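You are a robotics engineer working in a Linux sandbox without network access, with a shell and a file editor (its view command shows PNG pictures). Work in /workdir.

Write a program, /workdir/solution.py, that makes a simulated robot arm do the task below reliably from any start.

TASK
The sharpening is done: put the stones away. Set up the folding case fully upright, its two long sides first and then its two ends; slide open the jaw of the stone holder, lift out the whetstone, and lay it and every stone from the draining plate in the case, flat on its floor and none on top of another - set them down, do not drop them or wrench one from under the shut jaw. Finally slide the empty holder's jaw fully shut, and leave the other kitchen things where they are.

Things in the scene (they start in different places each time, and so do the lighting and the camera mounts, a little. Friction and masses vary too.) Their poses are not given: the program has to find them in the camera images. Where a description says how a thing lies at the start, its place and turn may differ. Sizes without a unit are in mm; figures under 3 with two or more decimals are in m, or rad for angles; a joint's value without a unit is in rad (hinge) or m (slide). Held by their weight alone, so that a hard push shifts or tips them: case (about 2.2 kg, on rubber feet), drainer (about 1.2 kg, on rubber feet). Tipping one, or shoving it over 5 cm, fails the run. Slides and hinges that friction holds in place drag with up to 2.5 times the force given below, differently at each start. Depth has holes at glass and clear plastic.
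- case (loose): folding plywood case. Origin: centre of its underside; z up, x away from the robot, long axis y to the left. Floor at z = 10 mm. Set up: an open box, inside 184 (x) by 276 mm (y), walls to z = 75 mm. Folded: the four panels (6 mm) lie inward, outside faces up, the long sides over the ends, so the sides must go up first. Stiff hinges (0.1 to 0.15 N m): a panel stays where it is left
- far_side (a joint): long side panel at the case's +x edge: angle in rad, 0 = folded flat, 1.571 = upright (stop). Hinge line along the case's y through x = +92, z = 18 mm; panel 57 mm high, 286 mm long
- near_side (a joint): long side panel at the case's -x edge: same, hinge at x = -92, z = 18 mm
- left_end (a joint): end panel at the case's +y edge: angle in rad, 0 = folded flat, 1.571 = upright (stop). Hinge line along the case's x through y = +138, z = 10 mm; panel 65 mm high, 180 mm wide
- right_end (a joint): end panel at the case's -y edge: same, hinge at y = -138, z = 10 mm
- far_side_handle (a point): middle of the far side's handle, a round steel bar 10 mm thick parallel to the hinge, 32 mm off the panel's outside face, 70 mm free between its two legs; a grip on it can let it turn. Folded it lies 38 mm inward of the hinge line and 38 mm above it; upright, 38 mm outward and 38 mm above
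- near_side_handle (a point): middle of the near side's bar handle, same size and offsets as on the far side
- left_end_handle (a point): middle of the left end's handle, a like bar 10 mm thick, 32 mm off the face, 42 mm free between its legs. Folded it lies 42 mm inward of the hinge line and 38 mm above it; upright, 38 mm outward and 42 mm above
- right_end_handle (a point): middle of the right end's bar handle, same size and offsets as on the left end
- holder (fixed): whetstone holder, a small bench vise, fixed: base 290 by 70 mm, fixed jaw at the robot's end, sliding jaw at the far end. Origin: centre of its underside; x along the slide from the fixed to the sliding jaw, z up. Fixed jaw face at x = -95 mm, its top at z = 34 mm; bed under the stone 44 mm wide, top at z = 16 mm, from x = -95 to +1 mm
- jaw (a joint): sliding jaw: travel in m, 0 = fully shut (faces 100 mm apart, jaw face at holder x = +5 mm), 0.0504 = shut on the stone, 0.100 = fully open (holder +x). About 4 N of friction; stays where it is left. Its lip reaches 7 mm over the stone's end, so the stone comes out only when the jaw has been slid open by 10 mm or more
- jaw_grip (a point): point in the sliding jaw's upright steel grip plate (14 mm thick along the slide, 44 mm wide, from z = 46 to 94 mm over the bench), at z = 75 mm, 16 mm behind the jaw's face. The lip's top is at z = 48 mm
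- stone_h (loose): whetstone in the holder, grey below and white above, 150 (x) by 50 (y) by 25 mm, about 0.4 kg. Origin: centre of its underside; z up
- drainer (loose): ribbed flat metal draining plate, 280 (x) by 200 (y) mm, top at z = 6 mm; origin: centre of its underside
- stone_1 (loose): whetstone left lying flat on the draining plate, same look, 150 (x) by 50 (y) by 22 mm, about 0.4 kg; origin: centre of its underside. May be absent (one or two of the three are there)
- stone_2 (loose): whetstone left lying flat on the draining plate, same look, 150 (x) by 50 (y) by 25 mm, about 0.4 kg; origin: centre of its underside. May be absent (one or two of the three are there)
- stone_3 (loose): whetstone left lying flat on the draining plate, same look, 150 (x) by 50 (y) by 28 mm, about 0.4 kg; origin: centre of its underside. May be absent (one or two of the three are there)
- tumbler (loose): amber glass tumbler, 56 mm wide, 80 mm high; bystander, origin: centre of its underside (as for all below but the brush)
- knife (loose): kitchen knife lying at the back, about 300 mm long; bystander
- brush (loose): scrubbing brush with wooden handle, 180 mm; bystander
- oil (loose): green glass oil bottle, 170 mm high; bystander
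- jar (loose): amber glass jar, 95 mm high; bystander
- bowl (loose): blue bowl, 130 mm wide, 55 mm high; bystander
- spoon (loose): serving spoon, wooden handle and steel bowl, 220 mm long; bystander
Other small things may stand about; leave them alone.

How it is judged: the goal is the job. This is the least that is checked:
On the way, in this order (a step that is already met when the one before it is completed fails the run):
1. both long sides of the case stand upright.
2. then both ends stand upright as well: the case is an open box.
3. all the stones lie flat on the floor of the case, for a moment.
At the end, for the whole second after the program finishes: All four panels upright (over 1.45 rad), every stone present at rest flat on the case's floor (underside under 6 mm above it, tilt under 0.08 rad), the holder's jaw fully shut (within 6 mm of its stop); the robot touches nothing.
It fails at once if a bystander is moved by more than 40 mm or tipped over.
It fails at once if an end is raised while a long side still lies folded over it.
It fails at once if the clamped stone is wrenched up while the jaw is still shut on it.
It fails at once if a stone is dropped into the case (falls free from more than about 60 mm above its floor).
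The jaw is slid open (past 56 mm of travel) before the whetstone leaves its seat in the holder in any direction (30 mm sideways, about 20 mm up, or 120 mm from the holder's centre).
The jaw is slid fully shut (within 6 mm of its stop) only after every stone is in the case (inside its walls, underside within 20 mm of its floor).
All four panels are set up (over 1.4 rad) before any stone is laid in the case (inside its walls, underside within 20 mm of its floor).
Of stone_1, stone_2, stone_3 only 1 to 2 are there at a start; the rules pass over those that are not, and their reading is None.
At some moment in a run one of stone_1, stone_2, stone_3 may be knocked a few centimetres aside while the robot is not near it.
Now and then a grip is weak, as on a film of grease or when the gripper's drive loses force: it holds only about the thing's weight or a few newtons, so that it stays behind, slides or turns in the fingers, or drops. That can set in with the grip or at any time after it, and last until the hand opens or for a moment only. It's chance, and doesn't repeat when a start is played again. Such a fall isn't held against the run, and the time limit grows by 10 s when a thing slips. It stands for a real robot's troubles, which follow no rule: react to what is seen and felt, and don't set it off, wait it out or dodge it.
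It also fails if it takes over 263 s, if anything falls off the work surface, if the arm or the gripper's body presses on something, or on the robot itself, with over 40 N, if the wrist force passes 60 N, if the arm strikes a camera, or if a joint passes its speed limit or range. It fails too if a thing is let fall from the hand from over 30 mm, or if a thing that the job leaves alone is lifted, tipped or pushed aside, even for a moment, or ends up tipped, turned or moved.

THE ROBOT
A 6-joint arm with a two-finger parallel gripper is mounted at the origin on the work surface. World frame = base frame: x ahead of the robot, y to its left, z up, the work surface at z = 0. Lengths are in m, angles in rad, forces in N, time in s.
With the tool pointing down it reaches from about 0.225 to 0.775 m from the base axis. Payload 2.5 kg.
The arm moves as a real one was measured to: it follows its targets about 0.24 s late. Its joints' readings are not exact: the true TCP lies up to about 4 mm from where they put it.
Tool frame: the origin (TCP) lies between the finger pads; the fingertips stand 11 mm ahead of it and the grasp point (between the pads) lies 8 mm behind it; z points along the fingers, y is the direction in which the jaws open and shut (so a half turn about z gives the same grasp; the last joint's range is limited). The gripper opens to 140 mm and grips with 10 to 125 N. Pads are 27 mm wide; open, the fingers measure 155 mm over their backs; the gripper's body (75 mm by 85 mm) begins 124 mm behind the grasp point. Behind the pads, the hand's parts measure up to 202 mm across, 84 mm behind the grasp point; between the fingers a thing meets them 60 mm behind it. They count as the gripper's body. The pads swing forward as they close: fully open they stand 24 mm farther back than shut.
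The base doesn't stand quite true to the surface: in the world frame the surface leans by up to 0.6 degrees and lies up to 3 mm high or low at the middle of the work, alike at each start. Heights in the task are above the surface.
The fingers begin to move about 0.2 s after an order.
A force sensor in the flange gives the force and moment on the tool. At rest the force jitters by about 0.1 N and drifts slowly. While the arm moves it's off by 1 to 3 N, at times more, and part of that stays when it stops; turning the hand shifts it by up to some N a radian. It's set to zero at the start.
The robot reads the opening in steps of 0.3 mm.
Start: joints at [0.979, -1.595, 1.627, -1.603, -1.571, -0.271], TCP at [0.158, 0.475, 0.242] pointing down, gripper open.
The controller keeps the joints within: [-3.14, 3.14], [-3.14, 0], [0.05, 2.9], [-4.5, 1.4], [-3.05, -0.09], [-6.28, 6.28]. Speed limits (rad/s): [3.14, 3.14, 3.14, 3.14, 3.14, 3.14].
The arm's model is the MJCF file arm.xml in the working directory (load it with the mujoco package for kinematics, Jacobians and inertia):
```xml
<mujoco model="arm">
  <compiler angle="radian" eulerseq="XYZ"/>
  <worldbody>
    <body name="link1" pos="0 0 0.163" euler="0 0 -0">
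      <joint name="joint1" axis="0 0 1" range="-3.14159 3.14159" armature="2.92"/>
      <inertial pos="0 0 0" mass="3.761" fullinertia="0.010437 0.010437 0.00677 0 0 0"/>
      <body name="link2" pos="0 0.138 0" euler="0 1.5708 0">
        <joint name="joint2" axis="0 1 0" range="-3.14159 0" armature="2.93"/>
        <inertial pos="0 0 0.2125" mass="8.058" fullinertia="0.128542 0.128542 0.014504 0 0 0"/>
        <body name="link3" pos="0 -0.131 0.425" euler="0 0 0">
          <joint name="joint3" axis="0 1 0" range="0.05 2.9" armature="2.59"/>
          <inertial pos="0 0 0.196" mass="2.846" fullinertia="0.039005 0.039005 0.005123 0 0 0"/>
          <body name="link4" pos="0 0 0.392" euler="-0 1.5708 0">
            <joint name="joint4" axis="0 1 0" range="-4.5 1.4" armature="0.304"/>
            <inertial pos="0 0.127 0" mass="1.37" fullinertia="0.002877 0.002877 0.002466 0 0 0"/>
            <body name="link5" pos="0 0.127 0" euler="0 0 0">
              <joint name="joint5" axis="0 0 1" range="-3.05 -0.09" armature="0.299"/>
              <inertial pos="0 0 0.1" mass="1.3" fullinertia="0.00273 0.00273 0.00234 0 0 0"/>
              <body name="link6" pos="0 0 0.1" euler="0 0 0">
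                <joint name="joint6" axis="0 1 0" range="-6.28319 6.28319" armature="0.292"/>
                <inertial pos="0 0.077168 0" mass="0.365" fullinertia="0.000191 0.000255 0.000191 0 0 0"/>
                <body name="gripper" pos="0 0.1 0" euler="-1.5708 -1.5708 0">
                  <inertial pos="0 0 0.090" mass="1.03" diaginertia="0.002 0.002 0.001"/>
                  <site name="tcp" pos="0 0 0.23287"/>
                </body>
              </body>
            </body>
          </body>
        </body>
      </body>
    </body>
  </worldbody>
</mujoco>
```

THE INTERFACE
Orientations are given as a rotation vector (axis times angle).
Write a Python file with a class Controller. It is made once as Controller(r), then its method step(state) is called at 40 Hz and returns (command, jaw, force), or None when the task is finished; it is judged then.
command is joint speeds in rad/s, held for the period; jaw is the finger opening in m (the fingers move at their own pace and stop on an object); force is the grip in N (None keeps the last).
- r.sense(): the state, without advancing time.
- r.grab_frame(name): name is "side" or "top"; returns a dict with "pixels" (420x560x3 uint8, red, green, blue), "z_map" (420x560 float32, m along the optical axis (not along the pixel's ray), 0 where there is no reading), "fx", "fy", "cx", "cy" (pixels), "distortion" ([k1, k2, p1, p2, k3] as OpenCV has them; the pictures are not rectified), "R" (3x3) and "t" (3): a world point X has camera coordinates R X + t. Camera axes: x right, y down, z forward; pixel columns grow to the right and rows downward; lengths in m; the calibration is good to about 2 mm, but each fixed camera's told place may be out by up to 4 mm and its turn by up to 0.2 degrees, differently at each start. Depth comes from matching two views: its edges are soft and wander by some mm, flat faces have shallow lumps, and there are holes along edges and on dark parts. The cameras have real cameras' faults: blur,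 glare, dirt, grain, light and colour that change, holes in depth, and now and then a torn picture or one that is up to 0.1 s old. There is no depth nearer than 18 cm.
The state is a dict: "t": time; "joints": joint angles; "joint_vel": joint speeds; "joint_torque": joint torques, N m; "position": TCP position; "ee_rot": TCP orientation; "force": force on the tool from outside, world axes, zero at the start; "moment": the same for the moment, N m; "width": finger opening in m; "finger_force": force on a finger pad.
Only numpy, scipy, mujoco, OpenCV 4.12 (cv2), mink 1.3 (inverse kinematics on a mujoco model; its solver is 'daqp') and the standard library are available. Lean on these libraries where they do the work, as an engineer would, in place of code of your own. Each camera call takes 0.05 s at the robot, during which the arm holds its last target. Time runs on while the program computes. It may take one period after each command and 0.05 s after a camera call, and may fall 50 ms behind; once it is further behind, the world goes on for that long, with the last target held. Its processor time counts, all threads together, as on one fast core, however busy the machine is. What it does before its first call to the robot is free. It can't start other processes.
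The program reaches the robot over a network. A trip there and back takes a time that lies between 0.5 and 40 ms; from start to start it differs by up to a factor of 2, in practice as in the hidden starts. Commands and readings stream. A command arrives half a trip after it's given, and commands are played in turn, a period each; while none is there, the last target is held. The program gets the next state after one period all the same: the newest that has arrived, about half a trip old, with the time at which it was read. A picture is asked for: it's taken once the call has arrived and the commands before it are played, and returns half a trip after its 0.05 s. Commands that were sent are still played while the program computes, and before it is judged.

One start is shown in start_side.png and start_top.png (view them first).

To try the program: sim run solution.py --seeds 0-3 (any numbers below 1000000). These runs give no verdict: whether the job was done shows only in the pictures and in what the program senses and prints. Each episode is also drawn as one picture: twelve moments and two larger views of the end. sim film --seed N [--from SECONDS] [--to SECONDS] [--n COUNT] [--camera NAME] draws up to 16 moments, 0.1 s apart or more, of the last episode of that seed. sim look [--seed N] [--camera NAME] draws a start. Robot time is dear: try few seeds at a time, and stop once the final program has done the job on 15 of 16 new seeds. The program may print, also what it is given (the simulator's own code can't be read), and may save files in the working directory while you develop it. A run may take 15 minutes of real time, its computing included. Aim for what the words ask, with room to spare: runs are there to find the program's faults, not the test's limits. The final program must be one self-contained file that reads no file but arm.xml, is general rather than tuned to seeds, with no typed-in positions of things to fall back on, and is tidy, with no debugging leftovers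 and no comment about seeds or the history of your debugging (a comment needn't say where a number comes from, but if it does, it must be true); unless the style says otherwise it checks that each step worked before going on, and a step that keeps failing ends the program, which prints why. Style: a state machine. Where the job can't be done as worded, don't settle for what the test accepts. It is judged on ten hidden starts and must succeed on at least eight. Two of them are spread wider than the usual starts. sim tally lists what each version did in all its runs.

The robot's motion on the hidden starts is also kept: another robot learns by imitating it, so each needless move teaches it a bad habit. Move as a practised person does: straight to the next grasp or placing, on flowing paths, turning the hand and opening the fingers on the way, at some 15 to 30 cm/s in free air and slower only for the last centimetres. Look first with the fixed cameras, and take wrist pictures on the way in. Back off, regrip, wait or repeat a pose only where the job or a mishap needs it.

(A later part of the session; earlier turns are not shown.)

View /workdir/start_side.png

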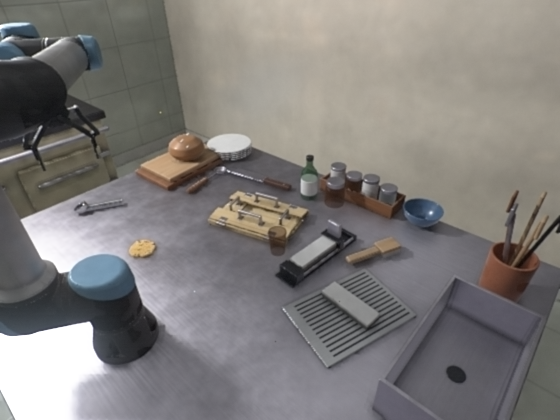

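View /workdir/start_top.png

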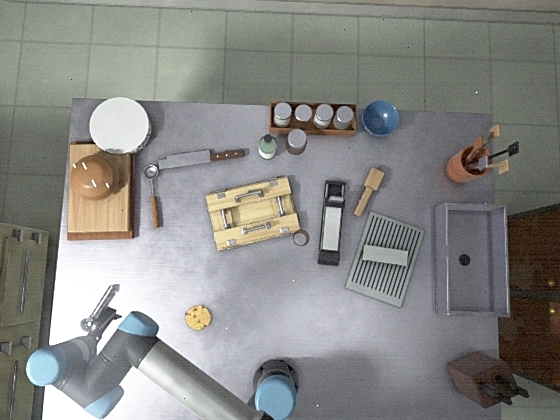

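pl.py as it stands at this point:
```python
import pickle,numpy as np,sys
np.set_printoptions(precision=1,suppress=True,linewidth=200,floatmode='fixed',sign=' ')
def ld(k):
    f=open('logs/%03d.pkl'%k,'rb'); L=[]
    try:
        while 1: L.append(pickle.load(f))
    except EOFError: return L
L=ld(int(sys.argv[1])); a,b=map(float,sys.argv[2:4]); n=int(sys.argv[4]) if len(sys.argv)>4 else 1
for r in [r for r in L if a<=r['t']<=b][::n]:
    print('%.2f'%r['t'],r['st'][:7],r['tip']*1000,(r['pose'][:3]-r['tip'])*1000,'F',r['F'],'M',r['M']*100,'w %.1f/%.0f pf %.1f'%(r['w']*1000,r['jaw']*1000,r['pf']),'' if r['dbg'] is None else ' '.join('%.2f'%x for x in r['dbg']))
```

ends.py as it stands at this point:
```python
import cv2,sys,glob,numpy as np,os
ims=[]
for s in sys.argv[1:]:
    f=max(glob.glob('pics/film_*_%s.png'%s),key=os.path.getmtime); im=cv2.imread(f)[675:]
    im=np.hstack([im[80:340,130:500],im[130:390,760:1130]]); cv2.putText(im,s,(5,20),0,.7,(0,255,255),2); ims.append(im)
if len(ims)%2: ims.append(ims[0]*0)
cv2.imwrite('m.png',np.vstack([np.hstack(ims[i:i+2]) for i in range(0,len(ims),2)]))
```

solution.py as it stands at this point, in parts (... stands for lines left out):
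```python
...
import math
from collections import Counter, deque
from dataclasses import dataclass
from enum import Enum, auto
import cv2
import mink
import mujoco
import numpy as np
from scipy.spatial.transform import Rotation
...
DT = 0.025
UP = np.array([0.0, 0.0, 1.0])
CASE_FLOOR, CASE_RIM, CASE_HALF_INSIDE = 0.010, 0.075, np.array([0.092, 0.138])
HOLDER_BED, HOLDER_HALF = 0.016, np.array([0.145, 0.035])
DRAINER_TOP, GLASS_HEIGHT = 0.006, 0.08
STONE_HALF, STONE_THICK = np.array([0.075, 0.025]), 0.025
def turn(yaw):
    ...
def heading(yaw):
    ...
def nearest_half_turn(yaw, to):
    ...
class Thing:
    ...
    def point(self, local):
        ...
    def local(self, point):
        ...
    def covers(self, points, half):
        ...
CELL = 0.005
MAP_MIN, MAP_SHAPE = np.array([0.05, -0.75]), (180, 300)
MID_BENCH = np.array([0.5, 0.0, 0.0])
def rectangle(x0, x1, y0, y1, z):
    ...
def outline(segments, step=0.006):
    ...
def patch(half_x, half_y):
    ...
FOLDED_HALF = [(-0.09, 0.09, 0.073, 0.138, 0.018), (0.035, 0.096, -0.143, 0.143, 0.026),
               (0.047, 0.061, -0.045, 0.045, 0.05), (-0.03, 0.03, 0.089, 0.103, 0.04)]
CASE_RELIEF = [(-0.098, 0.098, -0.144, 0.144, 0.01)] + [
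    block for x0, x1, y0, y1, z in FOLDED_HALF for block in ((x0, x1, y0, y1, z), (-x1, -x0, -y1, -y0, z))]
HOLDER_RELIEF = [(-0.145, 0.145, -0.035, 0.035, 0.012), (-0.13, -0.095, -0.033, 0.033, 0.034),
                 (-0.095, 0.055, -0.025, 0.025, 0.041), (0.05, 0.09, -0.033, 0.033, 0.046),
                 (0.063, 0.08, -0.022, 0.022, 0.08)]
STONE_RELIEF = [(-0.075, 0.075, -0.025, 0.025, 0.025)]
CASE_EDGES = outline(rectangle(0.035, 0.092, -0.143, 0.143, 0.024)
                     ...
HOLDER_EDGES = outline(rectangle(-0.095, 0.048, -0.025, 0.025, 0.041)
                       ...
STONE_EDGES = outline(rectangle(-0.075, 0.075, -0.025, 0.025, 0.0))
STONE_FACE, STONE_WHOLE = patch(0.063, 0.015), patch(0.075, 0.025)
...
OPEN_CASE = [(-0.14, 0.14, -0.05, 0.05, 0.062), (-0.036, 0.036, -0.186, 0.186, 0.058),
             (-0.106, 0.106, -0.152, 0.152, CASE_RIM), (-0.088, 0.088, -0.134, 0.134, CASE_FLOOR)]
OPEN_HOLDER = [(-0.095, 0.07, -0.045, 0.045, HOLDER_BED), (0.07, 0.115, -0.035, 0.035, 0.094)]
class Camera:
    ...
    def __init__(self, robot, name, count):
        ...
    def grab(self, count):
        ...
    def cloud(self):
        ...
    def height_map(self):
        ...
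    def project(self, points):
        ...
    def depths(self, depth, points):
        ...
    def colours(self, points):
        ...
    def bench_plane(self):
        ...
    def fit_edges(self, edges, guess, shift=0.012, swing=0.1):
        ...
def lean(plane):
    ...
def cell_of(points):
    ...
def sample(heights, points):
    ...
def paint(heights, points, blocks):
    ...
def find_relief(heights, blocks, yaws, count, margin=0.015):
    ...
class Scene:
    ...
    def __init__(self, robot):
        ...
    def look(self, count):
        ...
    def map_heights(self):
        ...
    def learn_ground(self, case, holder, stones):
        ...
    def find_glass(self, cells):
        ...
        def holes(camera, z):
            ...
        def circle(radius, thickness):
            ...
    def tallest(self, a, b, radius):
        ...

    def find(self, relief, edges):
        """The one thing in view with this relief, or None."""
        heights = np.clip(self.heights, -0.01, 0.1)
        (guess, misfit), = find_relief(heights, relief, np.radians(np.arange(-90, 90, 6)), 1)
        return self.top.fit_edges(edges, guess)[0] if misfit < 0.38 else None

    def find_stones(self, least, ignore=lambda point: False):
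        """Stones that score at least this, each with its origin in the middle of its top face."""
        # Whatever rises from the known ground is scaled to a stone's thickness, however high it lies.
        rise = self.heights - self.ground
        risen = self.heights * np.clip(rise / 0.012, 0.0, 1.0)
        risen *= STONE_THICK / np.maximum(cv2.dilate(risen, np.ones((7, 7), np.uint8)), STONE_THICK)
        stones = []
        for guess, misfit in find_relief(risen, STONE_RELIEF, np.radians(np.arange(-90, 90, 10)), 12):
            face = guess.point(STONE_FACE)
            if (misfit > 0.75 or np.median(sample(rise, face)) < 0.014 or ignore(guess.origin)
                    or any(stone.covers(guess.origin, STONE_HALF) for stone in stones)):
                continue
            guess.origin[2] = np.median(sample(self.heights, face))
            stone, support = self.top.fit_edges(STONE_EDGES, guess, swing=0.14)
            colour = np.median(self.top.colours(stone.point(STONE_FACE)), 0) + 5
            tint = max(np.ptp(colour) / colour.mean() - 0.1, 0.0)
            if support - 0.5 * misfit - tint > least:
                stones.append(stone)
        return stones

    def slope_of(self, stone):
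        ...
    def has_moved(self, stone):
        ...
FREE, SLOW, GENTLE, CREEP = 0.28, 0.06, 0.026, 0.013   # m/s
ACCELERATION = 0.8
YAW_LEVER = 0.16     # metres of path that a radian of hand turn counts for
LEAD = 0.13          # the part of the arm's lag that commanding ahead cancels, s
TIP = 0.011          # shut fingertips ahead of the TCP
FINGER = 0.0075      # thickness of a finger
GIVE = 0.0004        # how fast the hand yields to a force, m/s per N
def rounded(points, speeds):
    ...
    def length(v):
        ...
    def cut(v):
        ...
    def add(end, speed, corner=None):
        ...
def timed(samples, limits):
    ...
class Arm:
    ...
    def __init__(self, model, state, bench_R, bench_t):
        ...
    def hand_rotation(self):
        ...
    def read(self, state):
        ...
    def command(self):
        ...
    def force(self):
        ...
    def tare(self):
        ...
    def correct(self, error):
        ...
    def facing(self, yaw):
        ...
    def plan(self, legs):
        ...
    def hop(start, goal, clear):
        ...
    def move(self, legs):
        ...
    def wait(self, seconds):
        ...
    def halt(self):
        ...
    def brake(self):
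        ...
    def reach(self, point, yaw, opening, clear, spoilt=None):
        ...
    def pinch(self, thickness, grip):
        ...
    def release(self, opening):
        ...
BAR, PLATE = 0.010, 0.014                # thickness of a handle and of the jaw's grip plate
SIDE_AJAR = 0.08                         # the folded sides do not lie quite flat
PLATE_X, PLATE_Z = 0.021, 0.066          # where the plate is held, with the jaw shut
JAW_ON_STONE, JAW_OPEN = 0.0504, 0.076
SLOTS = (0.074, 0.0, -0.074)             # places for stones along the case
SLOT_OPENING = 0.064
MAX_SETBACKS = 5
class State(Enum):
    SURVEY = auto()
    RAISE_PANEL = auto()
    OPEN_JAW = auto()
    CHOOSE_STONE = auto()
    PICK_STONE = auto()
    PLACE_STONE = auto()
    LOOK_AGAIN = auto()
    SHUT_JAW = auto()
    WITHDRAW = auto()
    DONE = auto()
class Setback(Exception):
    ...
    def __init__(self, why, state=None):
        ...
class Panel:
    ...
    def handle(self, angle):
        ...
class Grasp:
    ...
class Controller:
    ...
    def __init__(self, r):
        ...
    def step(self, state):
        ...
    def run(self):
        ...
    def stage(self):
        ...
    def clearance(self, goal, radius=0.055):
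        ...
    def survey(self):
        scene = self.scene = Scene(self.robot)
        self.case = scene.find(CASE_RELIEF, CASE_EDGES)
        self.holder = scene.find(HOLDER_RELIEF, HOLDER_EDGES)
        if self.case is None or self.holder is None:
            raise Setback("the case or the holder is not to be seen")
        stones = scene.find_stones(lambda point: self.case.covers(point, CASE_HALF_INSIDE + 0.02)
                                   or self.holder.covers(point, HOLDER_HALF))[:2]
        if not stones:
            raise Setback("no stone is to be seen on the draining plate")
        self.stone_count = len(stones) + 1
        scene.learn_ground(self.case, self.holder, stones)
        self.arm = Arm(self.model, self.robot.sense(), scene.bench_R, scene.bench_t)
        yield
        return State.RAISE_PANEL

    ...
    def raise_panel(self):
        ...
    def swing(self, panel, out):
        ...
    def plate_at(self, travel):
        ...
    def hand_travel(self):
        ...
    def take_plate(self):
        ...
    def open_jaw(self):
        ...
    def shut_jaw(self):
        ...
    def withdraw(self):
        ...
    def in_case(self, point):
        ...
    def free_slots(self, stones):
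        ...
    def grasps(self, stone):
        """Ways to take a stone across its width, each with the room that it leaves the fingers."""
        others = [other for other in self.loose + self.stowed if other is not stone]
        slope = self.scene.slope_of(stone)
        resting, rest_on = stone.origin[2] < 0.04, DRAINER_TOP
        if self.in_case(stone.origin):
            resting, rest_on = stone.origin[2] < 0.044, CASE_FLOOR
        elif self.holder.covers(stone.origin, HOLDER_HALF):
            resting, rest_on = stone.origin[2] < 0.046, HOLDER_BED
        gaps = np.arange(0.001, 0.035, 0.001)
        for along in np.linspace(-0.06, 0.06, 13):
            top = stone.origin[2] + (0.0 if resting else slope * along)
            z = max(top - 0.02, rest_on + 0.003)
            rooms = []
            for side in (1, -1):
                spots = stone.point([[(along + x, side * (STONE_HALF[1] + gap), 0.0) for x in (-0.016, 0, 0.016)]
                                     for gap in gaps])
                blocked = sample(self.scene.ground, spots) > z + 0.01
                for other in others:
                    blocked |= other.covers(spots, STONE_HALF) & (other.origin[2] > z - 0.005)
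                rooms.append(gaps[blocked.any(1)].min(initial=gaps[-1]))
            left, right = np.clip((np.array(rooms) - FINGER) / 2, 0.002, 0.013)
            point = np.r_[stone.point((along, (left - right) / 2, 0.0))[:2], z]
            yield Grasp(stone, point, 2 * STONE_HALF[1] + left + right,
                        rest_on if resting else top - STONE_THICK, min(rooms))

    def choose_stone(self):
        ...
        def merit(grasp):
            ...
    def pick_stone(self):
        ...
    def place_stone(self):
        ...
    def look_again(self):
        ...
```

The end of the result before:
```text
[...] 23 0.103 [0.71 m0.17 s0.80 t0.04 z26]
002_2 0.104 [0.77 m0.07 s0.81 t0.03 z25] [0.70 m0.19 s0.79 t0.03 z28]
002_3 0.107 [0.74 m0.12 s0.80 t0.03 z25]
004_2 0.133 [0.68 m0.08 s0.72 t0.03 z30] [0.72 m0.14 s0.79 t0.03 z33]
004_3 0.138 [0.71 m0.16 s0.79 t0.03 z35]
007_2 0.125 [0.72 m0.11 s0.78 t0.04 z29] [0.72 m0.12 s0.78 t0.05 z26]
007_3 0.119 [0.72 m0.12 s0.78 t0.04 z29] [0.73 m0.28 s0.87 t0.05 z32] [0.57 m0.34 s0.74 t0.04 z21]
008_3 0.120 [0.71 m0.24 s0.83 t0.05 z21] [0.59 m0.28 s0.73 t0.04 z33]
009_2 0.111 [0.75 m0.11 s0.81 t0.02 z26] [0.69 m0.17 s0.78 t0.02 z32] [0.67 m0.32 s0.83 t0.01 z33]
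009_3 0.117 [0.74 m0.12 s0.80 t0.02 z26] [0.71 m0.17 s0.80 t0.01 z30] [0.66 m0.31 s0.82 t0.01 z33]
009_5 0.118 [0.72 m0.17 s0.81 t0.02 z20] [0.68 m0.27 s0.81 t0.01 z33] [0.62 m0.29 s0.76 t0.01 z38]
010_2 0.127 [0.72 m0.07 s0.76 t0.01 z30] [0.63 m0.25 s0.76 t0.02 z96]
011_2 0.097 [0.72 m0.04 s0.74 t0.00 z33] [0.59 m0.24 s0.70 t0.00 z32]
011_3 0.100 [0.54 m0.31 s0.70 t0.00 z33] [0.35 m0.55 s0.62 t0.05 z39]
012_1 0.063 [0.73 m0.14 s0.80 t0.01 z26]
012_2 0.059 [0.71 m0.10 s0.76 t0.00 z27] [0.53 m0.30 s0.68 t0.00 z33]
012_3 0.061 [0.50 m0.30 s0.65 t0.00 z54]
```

```bash
cd /workdir; python - <<'E'
s=open('solution.py').read()
s=s.replace('''def find_stones(self, least, ignore=lambda point: False):
        """Stones that score at least this, each''','''def find_stones(self, ignore=lambda point: False):
        """Stones, clearest first, each''').replace("- tint > least","- tint > 0.45")
s=s.replace('''            face = guess.point(STONE_FACE)
            if (misfit''','''            face = guess.point(STONE_FACE)
            guess.origin[2] = np.median(sample(self.heights, face))
            if (misfit''').replace('''                continue
            guess.origin[2] = np.median(sample(self.heights, face))
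''','''                continue
''')
s=s.replace('''scene.find_stones(lambda point: self.case.covers(point, CASE_HALF_INSIDE + 0.02)
                                   or self.holder''','''scene.find_stones(lambda point: point[2] > 0.045 or self.case.covers(point, CASE_HALF_INSIDE + 0.02)
                                   or self.holder''')
s=s.replace('''        resting, rest_on = stone.origin[2] < 0.04, DRAINER_TOP
''','''        resting = stone.origin[2] < 0.04
        rest_on = np.clip(np.median(sample(self.scene.ground, stone.point(STONE_FACE))), 0.002, DRAINER_TOP)
''').replace("z = max(top - 0.02, rest_on + 0.003)","z = max(top - 0.02, rest_on + 0.003, 0.007)")
open('solution.py','w').write(s)
E
cat > dev.sh <<'E'
#!/bin/bash
cd /workdir; cat solution.py logtail.py > dev.py; sim run dev.py --seeds $1 | grep -v -e drawn -e printed -e SURVEY\  -e WITHDRAW | sed 's/peaks.*{/{/' | awk '/^    \[/{gsub(/RAISE_PANEL|_STONE|_JAW/,""); sub(/^ +/,""); printf "%s ", $0; next}{printf "\n%s ", $0}'
E
./dev.sh 12-19
```

```text

seed 12: ran (48.8 s, 1.17 s of it while the program computed) 
  {'wrist_N': 22.39, 'joint_speed': 0.49} 
    log 16 [6.4]  -0.40 -0.40 1.57 0.47 [11.1]  -0.81 -0.81 1.57 0.89 [16.2]  -1.67 -1.43 1.55 -1.66 [21.3]  0.12 0.12 1.56 0.15 [25.1] OPEN -0.16 [28.0] PICK -1.31 0.00 [32.1] PLACE 2.32 10.48 [32.2] CHOOSE 1.00 34.00 76.00 573.60 -339.60 25.48 0.00 [36.6] PICK 0.05 0.01 [41.5] PLACE 0.29 16.67 [46.7] SHUT -0.83 6.68 
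seed 13: ran (47.89 s, 0.99 s of it while the program computed) 
  {'wrist_N': 29.65, 'joint_speed': 0.49} 
    log 13 [6.1]  -0.43 -0.43 1.55 -1.96 [10.7]  -0.06 -0.06 1.55 0.83 [15.8]  -2.04 -1.73 1.53 -2.27 [20.8]  0.08 0.08 1.55 -0.01 [24.5] OPEN -2.39 [27.5] PICK 3.13 0.00 [31.6] PLACE 1.31 13.95 [31.6] CHOOSE 1.00 34.00 76.00 514.60 -359.60 28.72 0.00 [36.1] PICK -0.16 0.00 [40.7] PLACE 5.39 14.29 [45.8] SHUT -0.56 8.67 
seed 14: ran (47.92 s, 0.98 s of it while the program computed) 
  {'wrist_N': 24.87, 'joint_speed': 0.57} 
    log 14 [6.4]  -0.60 -0.60 1.57 0.08 [11.0]  1.44 0.46 1.52 0.00 [16.2]  -1.85 -1.29 1.56 -1.65 [21.4]  0.04 0.04 1.57 1.51 [24.9] OPEN -0.28 [27.9] PICK -0.25 0.00 [31.7] PLACE 0.30 12.80 [31.8] CHOOSE 1.00 34.00 76.00 512.60 -313.40 26.63 0.00 [36.2] PICK -0.00 0.01 [41.0] PLACE 0.36 13.02 [45.8] SHUT -1.10 8.39 
seed 15: ran (49.68 s, 1.07 s of it while the program computed) 
  {'wrist_N': 19.67, 'joint_speed': 0.49} 
    log 15 [6.6]  -1.98 -1.54 1.57 1.15 [11.1]  2.11 0.71 1.53 0.65 [16.3]  -5.44 -2.45 1.57 -2.77 [21.4]  0.13 0.13 1.57 0.28 [25.3] OPEN 0.70 [28.3] PICK 0.32 0.00 [32.6] PLACE 0.39 10.93 [32.6] CHOOSE 1.00 34.00 76.00 386.60 -338.00 30.45 0.00 [37.3] PICK -0.03 0.00 [42.4] PLACE -1.33 12.24 [47.6] SHUT 0.27 4.53 
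seed 16: ran (47.08 s, 1.13 s of it while the program computed) 
  {'wrist_N': 23.38, 'joint_speed': 0.49} 
    log 17 [6.5]  3.21 1.90 1.57 1.43 [11.2]  0.27 0.27 1.55 0.34 [16.4]  0.76 0.76 1.57 0.87 [21.4]  0.15 0.15 1.55 0.01 [25.2] OPEN -0.39 [28.1] PICK 2.69 0.00 [31.9] PLACE 1.73 7.35 [31.9] CHOOSE 1.00 34.00 76.00 368.00 -233.60 28.77 0.00 [35.7] PICK 0.02 0.00 [39.9] PLACE -0.02 6.54 [45.0] SHUT -1.34 8.38 
seed 17: ran (48.92 s, 1.11 s of it while the program computed) 
  {'wrist_N': 22.67, 'joint_speed': 0.49} 
    log 18 [6.0]  -0.33 -0.33 1.53 -2.43 [11.1]  -0.18 -0.18 1.57 4.13 [16.3]  -0.88 -0.88 1.57 0.14 [21.5]  0.04 0.04 1.57 1.45 [25.2] OPEN -1.56 [28.2] PICK -0.50 0.00 [32.3] PLACE 1.02 14.35 [32.3] CHOOSE 1.00 34.00 76.00 408.00 -326.60 34.08 0.00 [36.8] PICK -4.91 0.00 [41.7] PLACE 0.52 12.27 [46.9] SHUT -0.84 6.17 
seed 18: ran (51.03 s, 1.02 s of it while the program computed) 
  {'wrist_N': 24.37, 'joint_speed': 0.5} 
    log 19 [6.2]  4.27 2.31 1.57 1.56 [10.6]  2.10 0.66 1.50 -0.24 [15.7]  -6.39 -3.46 1.55 -3.28 [20.8]  0.21 0.21 1.55 0.06 [24.7] OPEN -0.33 [27.7] PICK 0.52 0.00 [31.7] PLACE 0.35 15.63 [31.8] CHOOSE 1.00 34.00 76.00 615.40 -307.00 27.65 0.00 [36.1] PICK -0.15 0.00 
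    PLACE_STONE: the stone stayed behind [36.8] PLACE  [38.8] PICK -0.06 0.00 [43.6] PLACE -0.60 19.26 [49.0] SHUT -1.52 6.40 
seed 19: ran (48.66 s, 1.08 s of it while the program computed) 
  {'wrist_N': 23.33, 'joint_speed': 0.5} 
    log 20 [6.1]  3.23 1.76 1.57 2.07 [11.2]  0.29 0.29 1.57 4.05 [16.4]  -2.29 -1.06 1.57 -0.42 [21.9]  0.14 0.14 1.57 6.32 [25.9] OPEN -3.67 [28.8] PICK -0.12 0.00 [32.7] PLACE 1.17 13.81 [32.7] CHOOSE 1.00 34.00 76.00 520.00 -229.60 29.41 0.00 [36.9] PICK -4.91 0.00 [41.4] PLACE 0.75 14.80 [46.6] SHUT -0.80 4.58 
8 run
```

```bash
cd /workdir; python pl.py 20 19.2 21.7 2 | cut -c1-6,14-200; echo; python pl.py 18 8.6 10.9 2| cut -c1-6,14-200; python ends.py 12 13 14 15 16 17 18 19
```

View /workdir/m.png

```text
19.20  [ 433.5  198.4   32.0] [ 0.0 -0.0  0.0] F [ 0.3 -0.1  0.3] M [-2.0  1.4 -2.3] w 18.5/0 pf 0.0 
19.25  [ 433.5  198.4   32.0] [ 0.0 -0.0  0.0] F [-0.0 -0.1  0.2] M [-1.5  1.0 -1.0] w 14.0/0 pf 0.0 
19.30  [ 433.5  198.3   32.0] [ 0.0 -0.0  0.0] F [ 0.7 -6.4  0.6] M [-174.2  -20.0   -1.1] w 9.4/0 pf 4.7 
19.35  [ 433.6  198.2   32.0] [-0.0  0.0 -0.0] F [-0.2 -1.6  1.0] M [-44.9   3.6   1.7] w 9.1/0 pf 10.9 
19.40  [ 433.5  198.2   32.0] [ 0.1 -0.3  0.4] F [-0.1 -1.1  0.7] M [-39.5   4.3   2.8] w 9.1/0 pf 10.9 0.01 -1.23 -0.34 -0.01
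19.45  [ 433.6  198.1   32.0] [ 0.1 -1.1  1.3] F [-0.3 -0.9  0.3] M [-34.5  -1.9   2.4] w 9.1/0 pf 10.9 0.03 -0.82 -0.36 -0.01
19.50  [ 433.5  198.1   32.1] [ 0.4 -2.4  2.5] F [ 1.8  0.9 -3.7] M [ 21.1 -47.5   2.5] w 9.1/0 pf 10.5 0.07 3.05 -2.27 -0.04
19.55  [ 433.5  197.8   32.5] [ 0.7 -4.1  3.9] F [ 3.6  2.2 -6.6] M [ 63.5 -96.7   2.0] w 9.1/0 pf 10.3 0.11 5.56 -3.86 -0.12
19.60  [ 433.6  196.9   33.3] [ 1.0 -5.8  5.2] F [ 3.4  3.9 -6.7] M [100.7 -90.8   1.3] w 9.1/0 pf 10.4 0.17 6.75 -3.20 -0.20
19.65  [ 433.8  195.6   34.7] [ 1.2 -7.8  6.1] F [ 2.4  4.6 -5.7] M [146.2 -65.9   2.3] w 9.1/0 pf 10.4 0.24 6.62 -2.37 -0.25
19.70  [ 434.1  193.7   36.5] [ 1.5 -9.5  6.5] F [ 2.1  6.5 -4.1] M [204.9 -33.0   1.6] w 9.1/0 pf 10.6 0.32 7.35 -0.53 -0.27
19.75  [ 434.5  191.3   38.8] [  1.6 -10.7   6.2] F [-0.1  7.5  0.0] M [ 269.6   15.9    3.5] w 9.1/0 pf 10.8 0.39 6.67 3.17 -0.22
19.80  [ 434.9  188.2   41.1] [  1.7 -11.5   5.7] F [-1.2  6.6 -0.8] M [ 263.4   40.3    3.6] w 9.1/0 pf 10.7 0.47 6.53 1.67 -0.17
19.85  [ 435.3  184.6   43.2] [  1.8 -11.8   4.9] F [-0.4  6.1 -0.5] M [ 235.6   34.2    4.3] w 9.1/0 pf 10.6 0.54 5.94 1.25 -0.14
19.90  [ 435.9  180.8   45.2] [  1.9 -12.1   4.1] F [-0.8  7.3  0.5] M [ 242.3   45.6    4.0] w 9.1/0 pf 10.6 0.62 7.10 2.06 -0.11
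19.95  [ 436.5  177.0   46.9] [  1.9 -12.4   3.1] F [-1.2  7.3  1.4] M [ 264.7   61.4    4.4] w 9.1/0 pf 10.7 0.69 7.12 2.47 -0.06
20.00  [ 437.1  173.0   48.4] [  1.8 -12.6   2.1] F [-1.8  7.9  4.4] M [ 290.1   73.9    5.7] w 9.1/0 pf 10.9 0.77 7.77 4.97 0.03
20.05  [ 437.8  169.1   49.6] [  1.7 -12.9   1.2] F [-2.4  9.1  7.2] M [ 321.5   90.5    7.9] w 9.1/0 pf 11.1 0.84 9.40 7.12 0.15
20.10  [ 438.6  165.1   50.7] [  1.5 -13.1   0.1] F [-3.0 10.1  9.8] M [ 334.6  104.2    8.6] w 9.1/0 pf 11.4 0.92 11.19 8.87 0.32
20.15  [ 439.3  160.8   51.3] [  1.4 -13.1  -0.8] F [-1.2  9.2 11.1] M [ 300.9   96.9    6.5] w 9.1/0 pf 11.4 0.99 10.91 9.51 0.50
20.20  [ 439.9  156.5   51.5] [  1.4 -12.9  -1.7] F [-2.0  8.0 11.4] M [ 263.6  118.0    8.3] w 9.1/0 pf 11.5 1.07 10.61 9.20 0.69
20.25  [ 440.6  152.1   51.4] [  1.3 -12.7  -2.6] F [-2.4  7.0 11.2] M [ 229.2  116.8    6.2] w 9.1/0 pf 11.6 1.14 10.33 8.43 0.86
20.30  [ 441.2  147.8   51.0] [  1.3 -12.0  -3.3] F [-3.8  6.4 11.1] M [ 196.4  116.3    6.6] w 9.1/0 pf 11.6 1.21 10.46 7.83 1.03
20.35  [ 441.7  143.4   50.2] [  1.1 -10.6  -3.7] F [-3.8  5.4 10.8] M [ 167.8  113.9    6.8] w 9.1/0 pf 11.6 1.27 9.85 7.36 1.18
20.40  [ 442.3  139.3   49.2] [ 0.9 -8.9 -3.7] F [-2.3  4.5 10.6] M [ 144.8  103.6    7.1] w 9.1/0 pf 11.6 1.31 9.06 7.21 1.32
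20.45  [ 442.7  135.7   48.0] [ 0.8 -7.3 -3.5] F [-2.1  4.2  8.5] M [ 131.8   94.3    5.0] w 9.1/0 pf 11.6 1.35 8.09 5.19 1.44
20.50  [ 443.1  132.8   46.9] [ 0.6 -6.0 -3.1] F [-1.6  4.0  7.6] M [ 126.8   84.0    3.9] w 9.1/0 pf 11.6 1.38 7.52 4.31 1.53
20.55  [ 443.4  130.4   45.8] [ 0.5 -4.9 -2.8] F [-2.1  4.1  6.2] M [ 125.5   78.5    5.5] w 9.1/0 pf 11.6 1.41 7.02 2.80 1.58
20.60  [ 443.7  128.4   44.8] [ 0.4 -4.0 -2.5] F [-2.9  4.1  7.1] M [ 119.6   76.8    5.5] w 9.1/0 pf 11.6 1.43 7.69 3.32 1.65
20.65  [ 443.9  126.8   43.9] [ 0.3 -3.4 -2.2] F [-2.7  3.6  6.7] M [ 113.9   77.6    5.5] w 9.1/0 pf 11.7 1.45 7.05 3.22 1.71
20.70  [ 444.0  125.5   43.1] [ 0.3 -2.8 -1.8] F [-2.7  3.0  6.3] M [ 107.6   80.2    6.8] w 9.1/0 pf 11.7 1.46 6.40 3.07 1.77
20.75  [ 444.2  124.4   42.4] [ 0.2 -2.4 -1.6] F [-1.8  2.7  6.7] M [ 102.9   79.6    5.5] w 9.1/0 pf 11.7 1.48 6.37 3.56 1.84
20.80  [ 444.3  123.5   41.9] [ 0.2 -2.2 -1.5] F [-2.3  3.2  6.6] M [ 103.2   80.6    6.5] w 9.1/0 pf 11.7 1.49 6.77 3.06 1.91
20.85  [ 444.5  122.8   41.4] [ 0.1 -2.2 -1.5] F [-2.8  3.3  6.6] M [ 103.0   81.5    5.7] w 9.1/0 pf 11.7 1.51 6.94 2.93 1.96
20.90  [ 444.5  122.1   40.9] [ 0.2 -2.2 -1.5] F [-1.9  3.4  6.9] M [ 105.8   81.8    7.4] w 9.1/0 pf 11.7 1.52 7.17 3.05 2.02
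20.95  [ 444.6  121.5   40.5] [ 0.2 -2.2 -1.5] F [-2.3  3.5  6.2] M [ 105.6   83.6    6.6] w 9.1/0 pf 11.7 1.53 6.91 2.36 2.07
21.00  [ 444.7  120.8   40.0] [ 0.2 -2.2 -1.6] F [-2.8  3.0  5.5] M [ 107.7   83.5    5.7] w 9.1/0 pf 11.7 1.55 6.15 1.92 2.12
21.05  [ 444.7  120.2   39.5] [ 0.2 -2.2 -1.6] F [-2.4  2.8  6.5] M [ 108.0   87.9    5.3] w 9.1/0 pf 11.8 1.56 6.64 2.80 2.17
21.10  [ 444.8  119.5   39.1] [ 0.2 -2.2 -1.6] F [-2.1  3.1  6.2] M [ 113.1   87.9    5.5] w 9.1/0 pf 11.7 1.58 6.68 2.28 2.22
21.15  [ 444.9  118.9   38.6] [ 0.2 -2.2 -1.6] F [-2.2  2.8  6.1] M [ 106.8   86.9    6.8] w 9.1/0 pf 11.8 1.59 6.43 2.29 2.27
21.20  [ 445.0  118.3   38.0] [ 0.3 -2.2 -1.6] F [-2.3  3.6  6.2] M [ 106.1   87.9    6.5] w 9.1/0 pf 11.7 1.60 7.12 1.76 2.31
21.25  [ 445.1  117.7   37.5] [ 0.3 -2.2 -1.7] F [-2.4  4.0  5.3] M [ 111.9   89.4    6.4] w 9.1/0 pf 11.8 1.62 6.78 0.79 2.33
21.30  [ 445.1  117.0   37.0] [ 0.3 -2.1 -1.7] F [-2.3  2.9  5.6] M [ 106.2   90.6    6.1] w 9.1/0 pf 11.8 1.63 6.25 1.66 2.36
21.35  [ 445.2  116.4   36.4] [ 0.2 -2.1 -1.8] F [-2.4  3.0  5.9] M [ 109.0   91.6    5.9] w 9.1/0 pf 11.8 1.65 6.56 1.74 2.39
21.40  [ 445.3  115.8   35.9] [ 0.3 -2.1 -1.8] F [-2.7  2.1  6.6] M [ 97.7  91.6   5.5] w 9.1/0 pf 11.8 1.66 6.57 2.68 2.44
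21.45  [ 445.4  115.2   35.3] [ 0.3 -2.0 -1.8] F [-2.9  2.2  5.7] M [ 101.4   95.1    4.1] w 9.1/0 pf 11.8 1.67 6.01 1.86 2.47
21.50  [ 445.5  114.6   34.7] [ 0.3 -2.0 -1.8] F [-2.5  2.3  6.0] M [ 93.2  96.3   4.7] w 9.1/0 pf 11.9 1.69 6.19 1.97 2.51
21.55  [ 445.5  114.0   34.2] [ 0.3 -2.0 -1.8] F [-3.0  2.6  5.8] M [ 96.0  97.8   5.6] w 9.1/0 pf 11.8 1.70 6.38 1.51 2.54
21.60  [ 445.6  113.4   33.6] [ 0.3 -2.0 -1.9] F [-3.0  2.2  5.6] M [ 90.2  97.5   4.8] w 9.1/0 pf 11.9 1.72 5.97 1.52 2.57
21.65  [ 445.7  112.9   33.0] [ 0.0  0.0  0.0] F [-5.3  5.0 13.1] M [ 179.9  183.9    7.2] w 9.1/0 pf 12.5 1.73 13.81 3.79 2.63
21.70  [ 445.9  112.7   32.6] [-0.2  0.2  0.3] F [-9.6  8.6 22.4] M [ 280.4  327.1   10.0] w 9.1/28 pf 13.3 

8.62 R[ 477.6  314.4   42.9] [ 0.0  0.0 -0.0] F [-2.6 -1.2  2.2] M [-34.8  71.5  10.4] w 9.1/0 pf 10.6 
8.67 R[ 477.5  314.4   42.9] [ 0.4  0.2  0.4] F [-2.4 -0.9  2.1] M [-30.0  60.3   9.5] w 9.1/0 pf 10.6 0.09 0.63 3.25 0.07
8.72 R[ 477.5  314.4   42.9] [ 1.2  0.5  1.1] F [-1.9 -0.3  1.3] M [-22.7  42.8  10.5] w 9.1/0 pf 10.6 0.11 0.63 2.16 0.12
8.77 R[ 477.5  314.4   43.0] [ 2.6  0.9  2.2] F [-1.8 -0.2 -1.1] M [-24.9  43.3  11.5] w 9.1/0 pf 10.4 0.15 2.03 0.20 0.13
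8.82 R[ 477.7  314.4   43.2] [ 4.4  1.6  3.5] F [-3.0 -0.4 -4.0] M [-34.6  69.3  10.9] w 9.1/0 pf 10.2 0.19 4.65 -1.64 0.10
8.87 R[ 478.3  314.7   43.8] [ 6.3  2.3  4.5] F [-3.5 -1.0 -4.5] M [-54.6 114.7  12.0] w 9.1/0 pf 10.2 0.25 5.43 -2.01 0.06
8.92 R[ 479.7  315.1   44.9] [ 8.2  3.0  5.3] F [-7.5 -2.9 -1.0] M [-92.9 206.4  11.8] w 9.1/0 pf 10.5 0.32 7.65 2.73 0.08
8.97 R[ 481.5  315.8   46.4] [ 9.7  3.5  5.6] F [-10.1  -4.5   2.9] M [-137.7  312.2   11.7] w 9.1/0 pf 10.9 0.40 9.10 6.79 0.20
9.02 R[ 484.2  316.8   48.2] [ 10.6   3.8   5.2] F [-7.8 -4.2  0.8] M [-106.4  249.0    9.9] w 9.1/0 pf 10.6 0.47 8.11 3.42 0.29
9.07 R[ 487.4  318.0   50.0] [ 11.0   4.0   4.6] F [-6.8 -4.6  2.3] M [-106.4  257.0   11.0] w 9.1/0 pf 10.6 0.55 7.23 4.07 0.37
9.12 R[ 490.9  319.3   51.8] [ 11.3   4.0   3.7] F [-8.3 -4.0  4.9] M [-118.5  283.6   12.9] w 9.1/0 pf 10.7 0.62 8.26 6.31 0.48
9.17 R[ 494.6  320.6   53.5] [ 11.3   4.1   2.7] F [-10.4  -3.7   8.7] M [-136.2  322.8   12.2] w 9.1/0 pf 10.9 0.70 10.20 9.64 0.66
9.22 R[ 498.4  322.0   54.9] [ 11.4   4.1   1.7] F [-9.5 -3.4  8.6] M [-131.6  312.3   13.7] w 9.1/0 pf 10.9 0.77 9.99 8.68 0.85
9.27 R[ 502.3  323.4   55.9] [ 11.3   4.1   0.7] F [-7.9 -3.3  7.3] M [-110.9  264.5   10.9] w 9.1/0 pf 10.8 0.85 9.01 6.76 1.01
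9.32 R[ 506.2  324.8   56.6] [11.2  4.1 -0.3] F [-6.5 -2.8  6.2] M [-97.5 231.4   8.4] w 9.1/0 pf 10.7 0.92 7.84 5.17 1.12
9.37 R[ 510.2  326.2   56.9] [11.1  4.0 -1.2] F [-6.4 -2.5  6.5] M [-89.6 207.2  10.8] w 9.1/0 pf 10.7 1.00 8.07 4.90 1.22
9.42 R[ 514.1  327.6   56.9] [11.0  4.0 -2.1] F [-6.3 -2.5  5.2] M [-81.4 181.0  12.8] w 9.1/0 pf 10.6 1.07 7.94 3.12 1.29
9.47 R[ 517.9  329.0   56.5] [10.8  4.0 -3.0] F [-5.6 -2.2  4.5] M [-77.1 170.9  11.1] w 9.1/0 pf 10.6 1.15 7.27 2.10 1.33
9.52 R[ 521.8  330.4   55.8] [10.1  3.7 -3.6] F [-5.0 -2.4  4.4] M [-75.3 158.4  10.0] w 9.1/0 pf 10.7 1.21 6.89 1.73 1.37
9.57 R[ 525.6  331.7   54.7] [ 8.9  3.3 -3.9] F [-4.7 -2.6  4.2] M [-71.1 153.0  10.7] w 9.1/0 pf 10.7 1.27 6.70 1.26 1.40
9.62 R[ 529.1  333.0   53.4] [ 7.4  2.7 -3.8] F [-5.3 -2.5  3.1] M [-69.2 146.3   9.6] w 9.1/0 pf 10.7 1.31 6.59 -0.30 1.40
9.67 R[ 532.1  334.1   52.1] [ 6.0  2.2 -3.5] F [-4.6 -2.6  2.9] M [-64.6 140.1  10.5] w 9.1/0 pf 10.8 1.35 5.97 -0.38 1.40
9.72 R[ 534.6  335.0   50.7] [ 4.9  1.8 -3.1] F [-5.1 -2.7  2.9] M [-62.6 133.9   9.8] w 9.1/0 pf 10.8 1.38 6.34 -0.85 1.39
9.77 R[ 536.7  335.8   49.5] [ 4.0  1.5 -2.8] F [-4.0 -1.4  2.9] M [-65.2 128.4   9.9] w 9.1/0 pf 10.8 1.41 5.18 -0.16 1.40
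9.82 R[ 538.3  336.4   48.4] [ 3.2  1.2 -2.4] F [-3.6 -2.4  3.0] M [-59.2 119.4   9.8] w 9.1/0 pf 10.9 1.43 5.17 -0.13 1.39
9.87 R[ 539.7  336.8   47.5] [ 2.6  1.0 -2.0] F [-3.9 -2.1  3.7] M [-58.8 113.4  10.1] w 9.1/0 pf 10.9 1.45 5.71 0.20 1.40
9.92 R[ 540.8  337.2   46.6] [ 2.2  0.9 -1.7] F [-3.3 -1.9  3.7] M [-58.8 109.0  10.1] w 9.1/0 pf 10.9 1.46 5.23 0.47 1.41
9.97 R[ 541.6  337.5   45.9] [ 1.9  0.7 -1.5] F [-3.6 -1.6  3.6] M [-60.6 107.3  12.7] w 9.1/0 pf 11.0 1.48 5.30 0.27 1.42
10.02  [ 542.4  337.8   45.4] [ 1.7  0.7 -1.4] F [-4.0 -2.2  3.9] M [-58.7 107.6   9.7] w 9.1/0 pf 11.0 1.49 5.96 0.07 1.42
10.07  [ 543.0  338.0   44.9] [ 1.6  0.7 -1.5] F [-3.7 -1.5  3.1] M [-59.3 109.7   9.3] w 9.1/0 pf 11.0 1.51 5.08 -0.32 1.42
10.12  [ 543.5  338.2   44.4] [ 1.6  0.6 -1.5] F [-3.8 -1.5  3.4] M [-65.3 114.5  10.8] w 9.1/0 pf 11.0 1.52 5.29 -0.19 1.41
10.17  [ 544.0  338.4   43.9] [ 1.6  0.7 -1.5] F [-4.0 -1.7  3.5] M [-60.2 106.4  10.7] w 9.1/0 pf 11.0 1.53 5.60 -0.39 1.41
10.22  [ 544.6  338.6   43.4] [ 1.6  0.6 -1.5] F [-3.4 -1.6  3.9] M [-63.8 111.0  11.8] w 9.1/0 pf 11.0 1.55 5.46 0.24 1.41
10.27  [ 545.1  338.8   42.9] [ 1.6  0.7 -1.6] F [-3.4 -1.3  3.8] M [-61.6 106.0  10.5] w 9.1/0 pf 11.1 1.56 5.24 0.12 1.41
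10.32  [ 545.7  339.0   42.4] [ 1.6  0.7 -1.6] F [-3.8 -1.3  3.4] M [-61.8 105.7  10.4] w 9.1/0 pf 11.1 1.58 5.22 -0.47 1.40
10.37  [ 546.2  339.2   41.9] [ 1.6  0.7 -1.6] F [-3.3 -2.3  4.1] M [-57.0  98.0   9.3] w 9.1/0 pf 11.1 1.59 5.66 0.04 1.40
10.42  [ 546.7  339.4   41.3] [ 1.6  0.6 -1.7] F [-3.5 -2.2  4.0] M [-59.3 101.3   8.9] w 9.1/0 pf 11.1 1.60 5.67 -0.16 1.40
10.47  [ 547.2  339.5   40.8] [ 1.5  0.6 -1.7] F [-3.1 -2.4  3.5] M [-55.5  97.7   7.7] w 9.1/0 pf 11.1 1.62 5.12 -0.42 1.39
10.52  [ 547.7  339.7   40.2] [ 1.5  0.6 -1.7] F [-2.9 -2.5  3.5] M [-54.8  96.1   8.3] w 9.1/0 pf 11.1 1.63 5.00 -0.34 1.38
10.57  [ 548.3  339.9   39.7] [ 1.4  0.7 -1.8] F [-2.4 -2.0  3.8] M [-55.5  93.1   8.7] w 9.1/0 pf 11.1 1.65 4.77 0.20 1.38
10.62  [ 548.7  340.1   39.1] [ 1.4  0.6 -1.8] F [-2.8 -2.0  4.0] M [-54.7  90.0   8.6] w 9.1/0 pf 11.2 1.66 5.19 0.04 1.38
10.67  [ 549.2  340.2   38.6] [ 1.4  0.6 -1.8] F [-3.0 -1.7  3.5] M [-56.5  91.1   9.6] w 9.1/0 pf 11.1 1.67 4.84 -0.47 1.37
10.72  [ 549.7  340.4   38.0] [ 1.4  0.6 -1.9] F [-2.9 -1.4  3.4] M [-53.9  86.9  10.1] w 9.1/0 pf 11.2 1.69 4.60 -0.43 1.36
10.77  [ 550.1  340.6   37.4] [ 0.0  0.0  0.0] F [-6.5 -2.7 10.7] M [-104.2  211.7   12.7] w 9.1/0 pf 11.8 1.70 12.79 0.97 1.37
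10.82  [ 550.4  340.7   37.1] [-0.2 -0.1  0.3] F [-12.9  -5.7  19.4] M [-198.5  424.5   12.3] w 9.1/28 pf 12.7 
10.87  [ 550.4  340.7   37.3] [-0.2 -0.1  0.2] F [-9.2 -4.7 12.0] M [-130.0  292.4    9.4] w 9.1/28 pf 12.0
```

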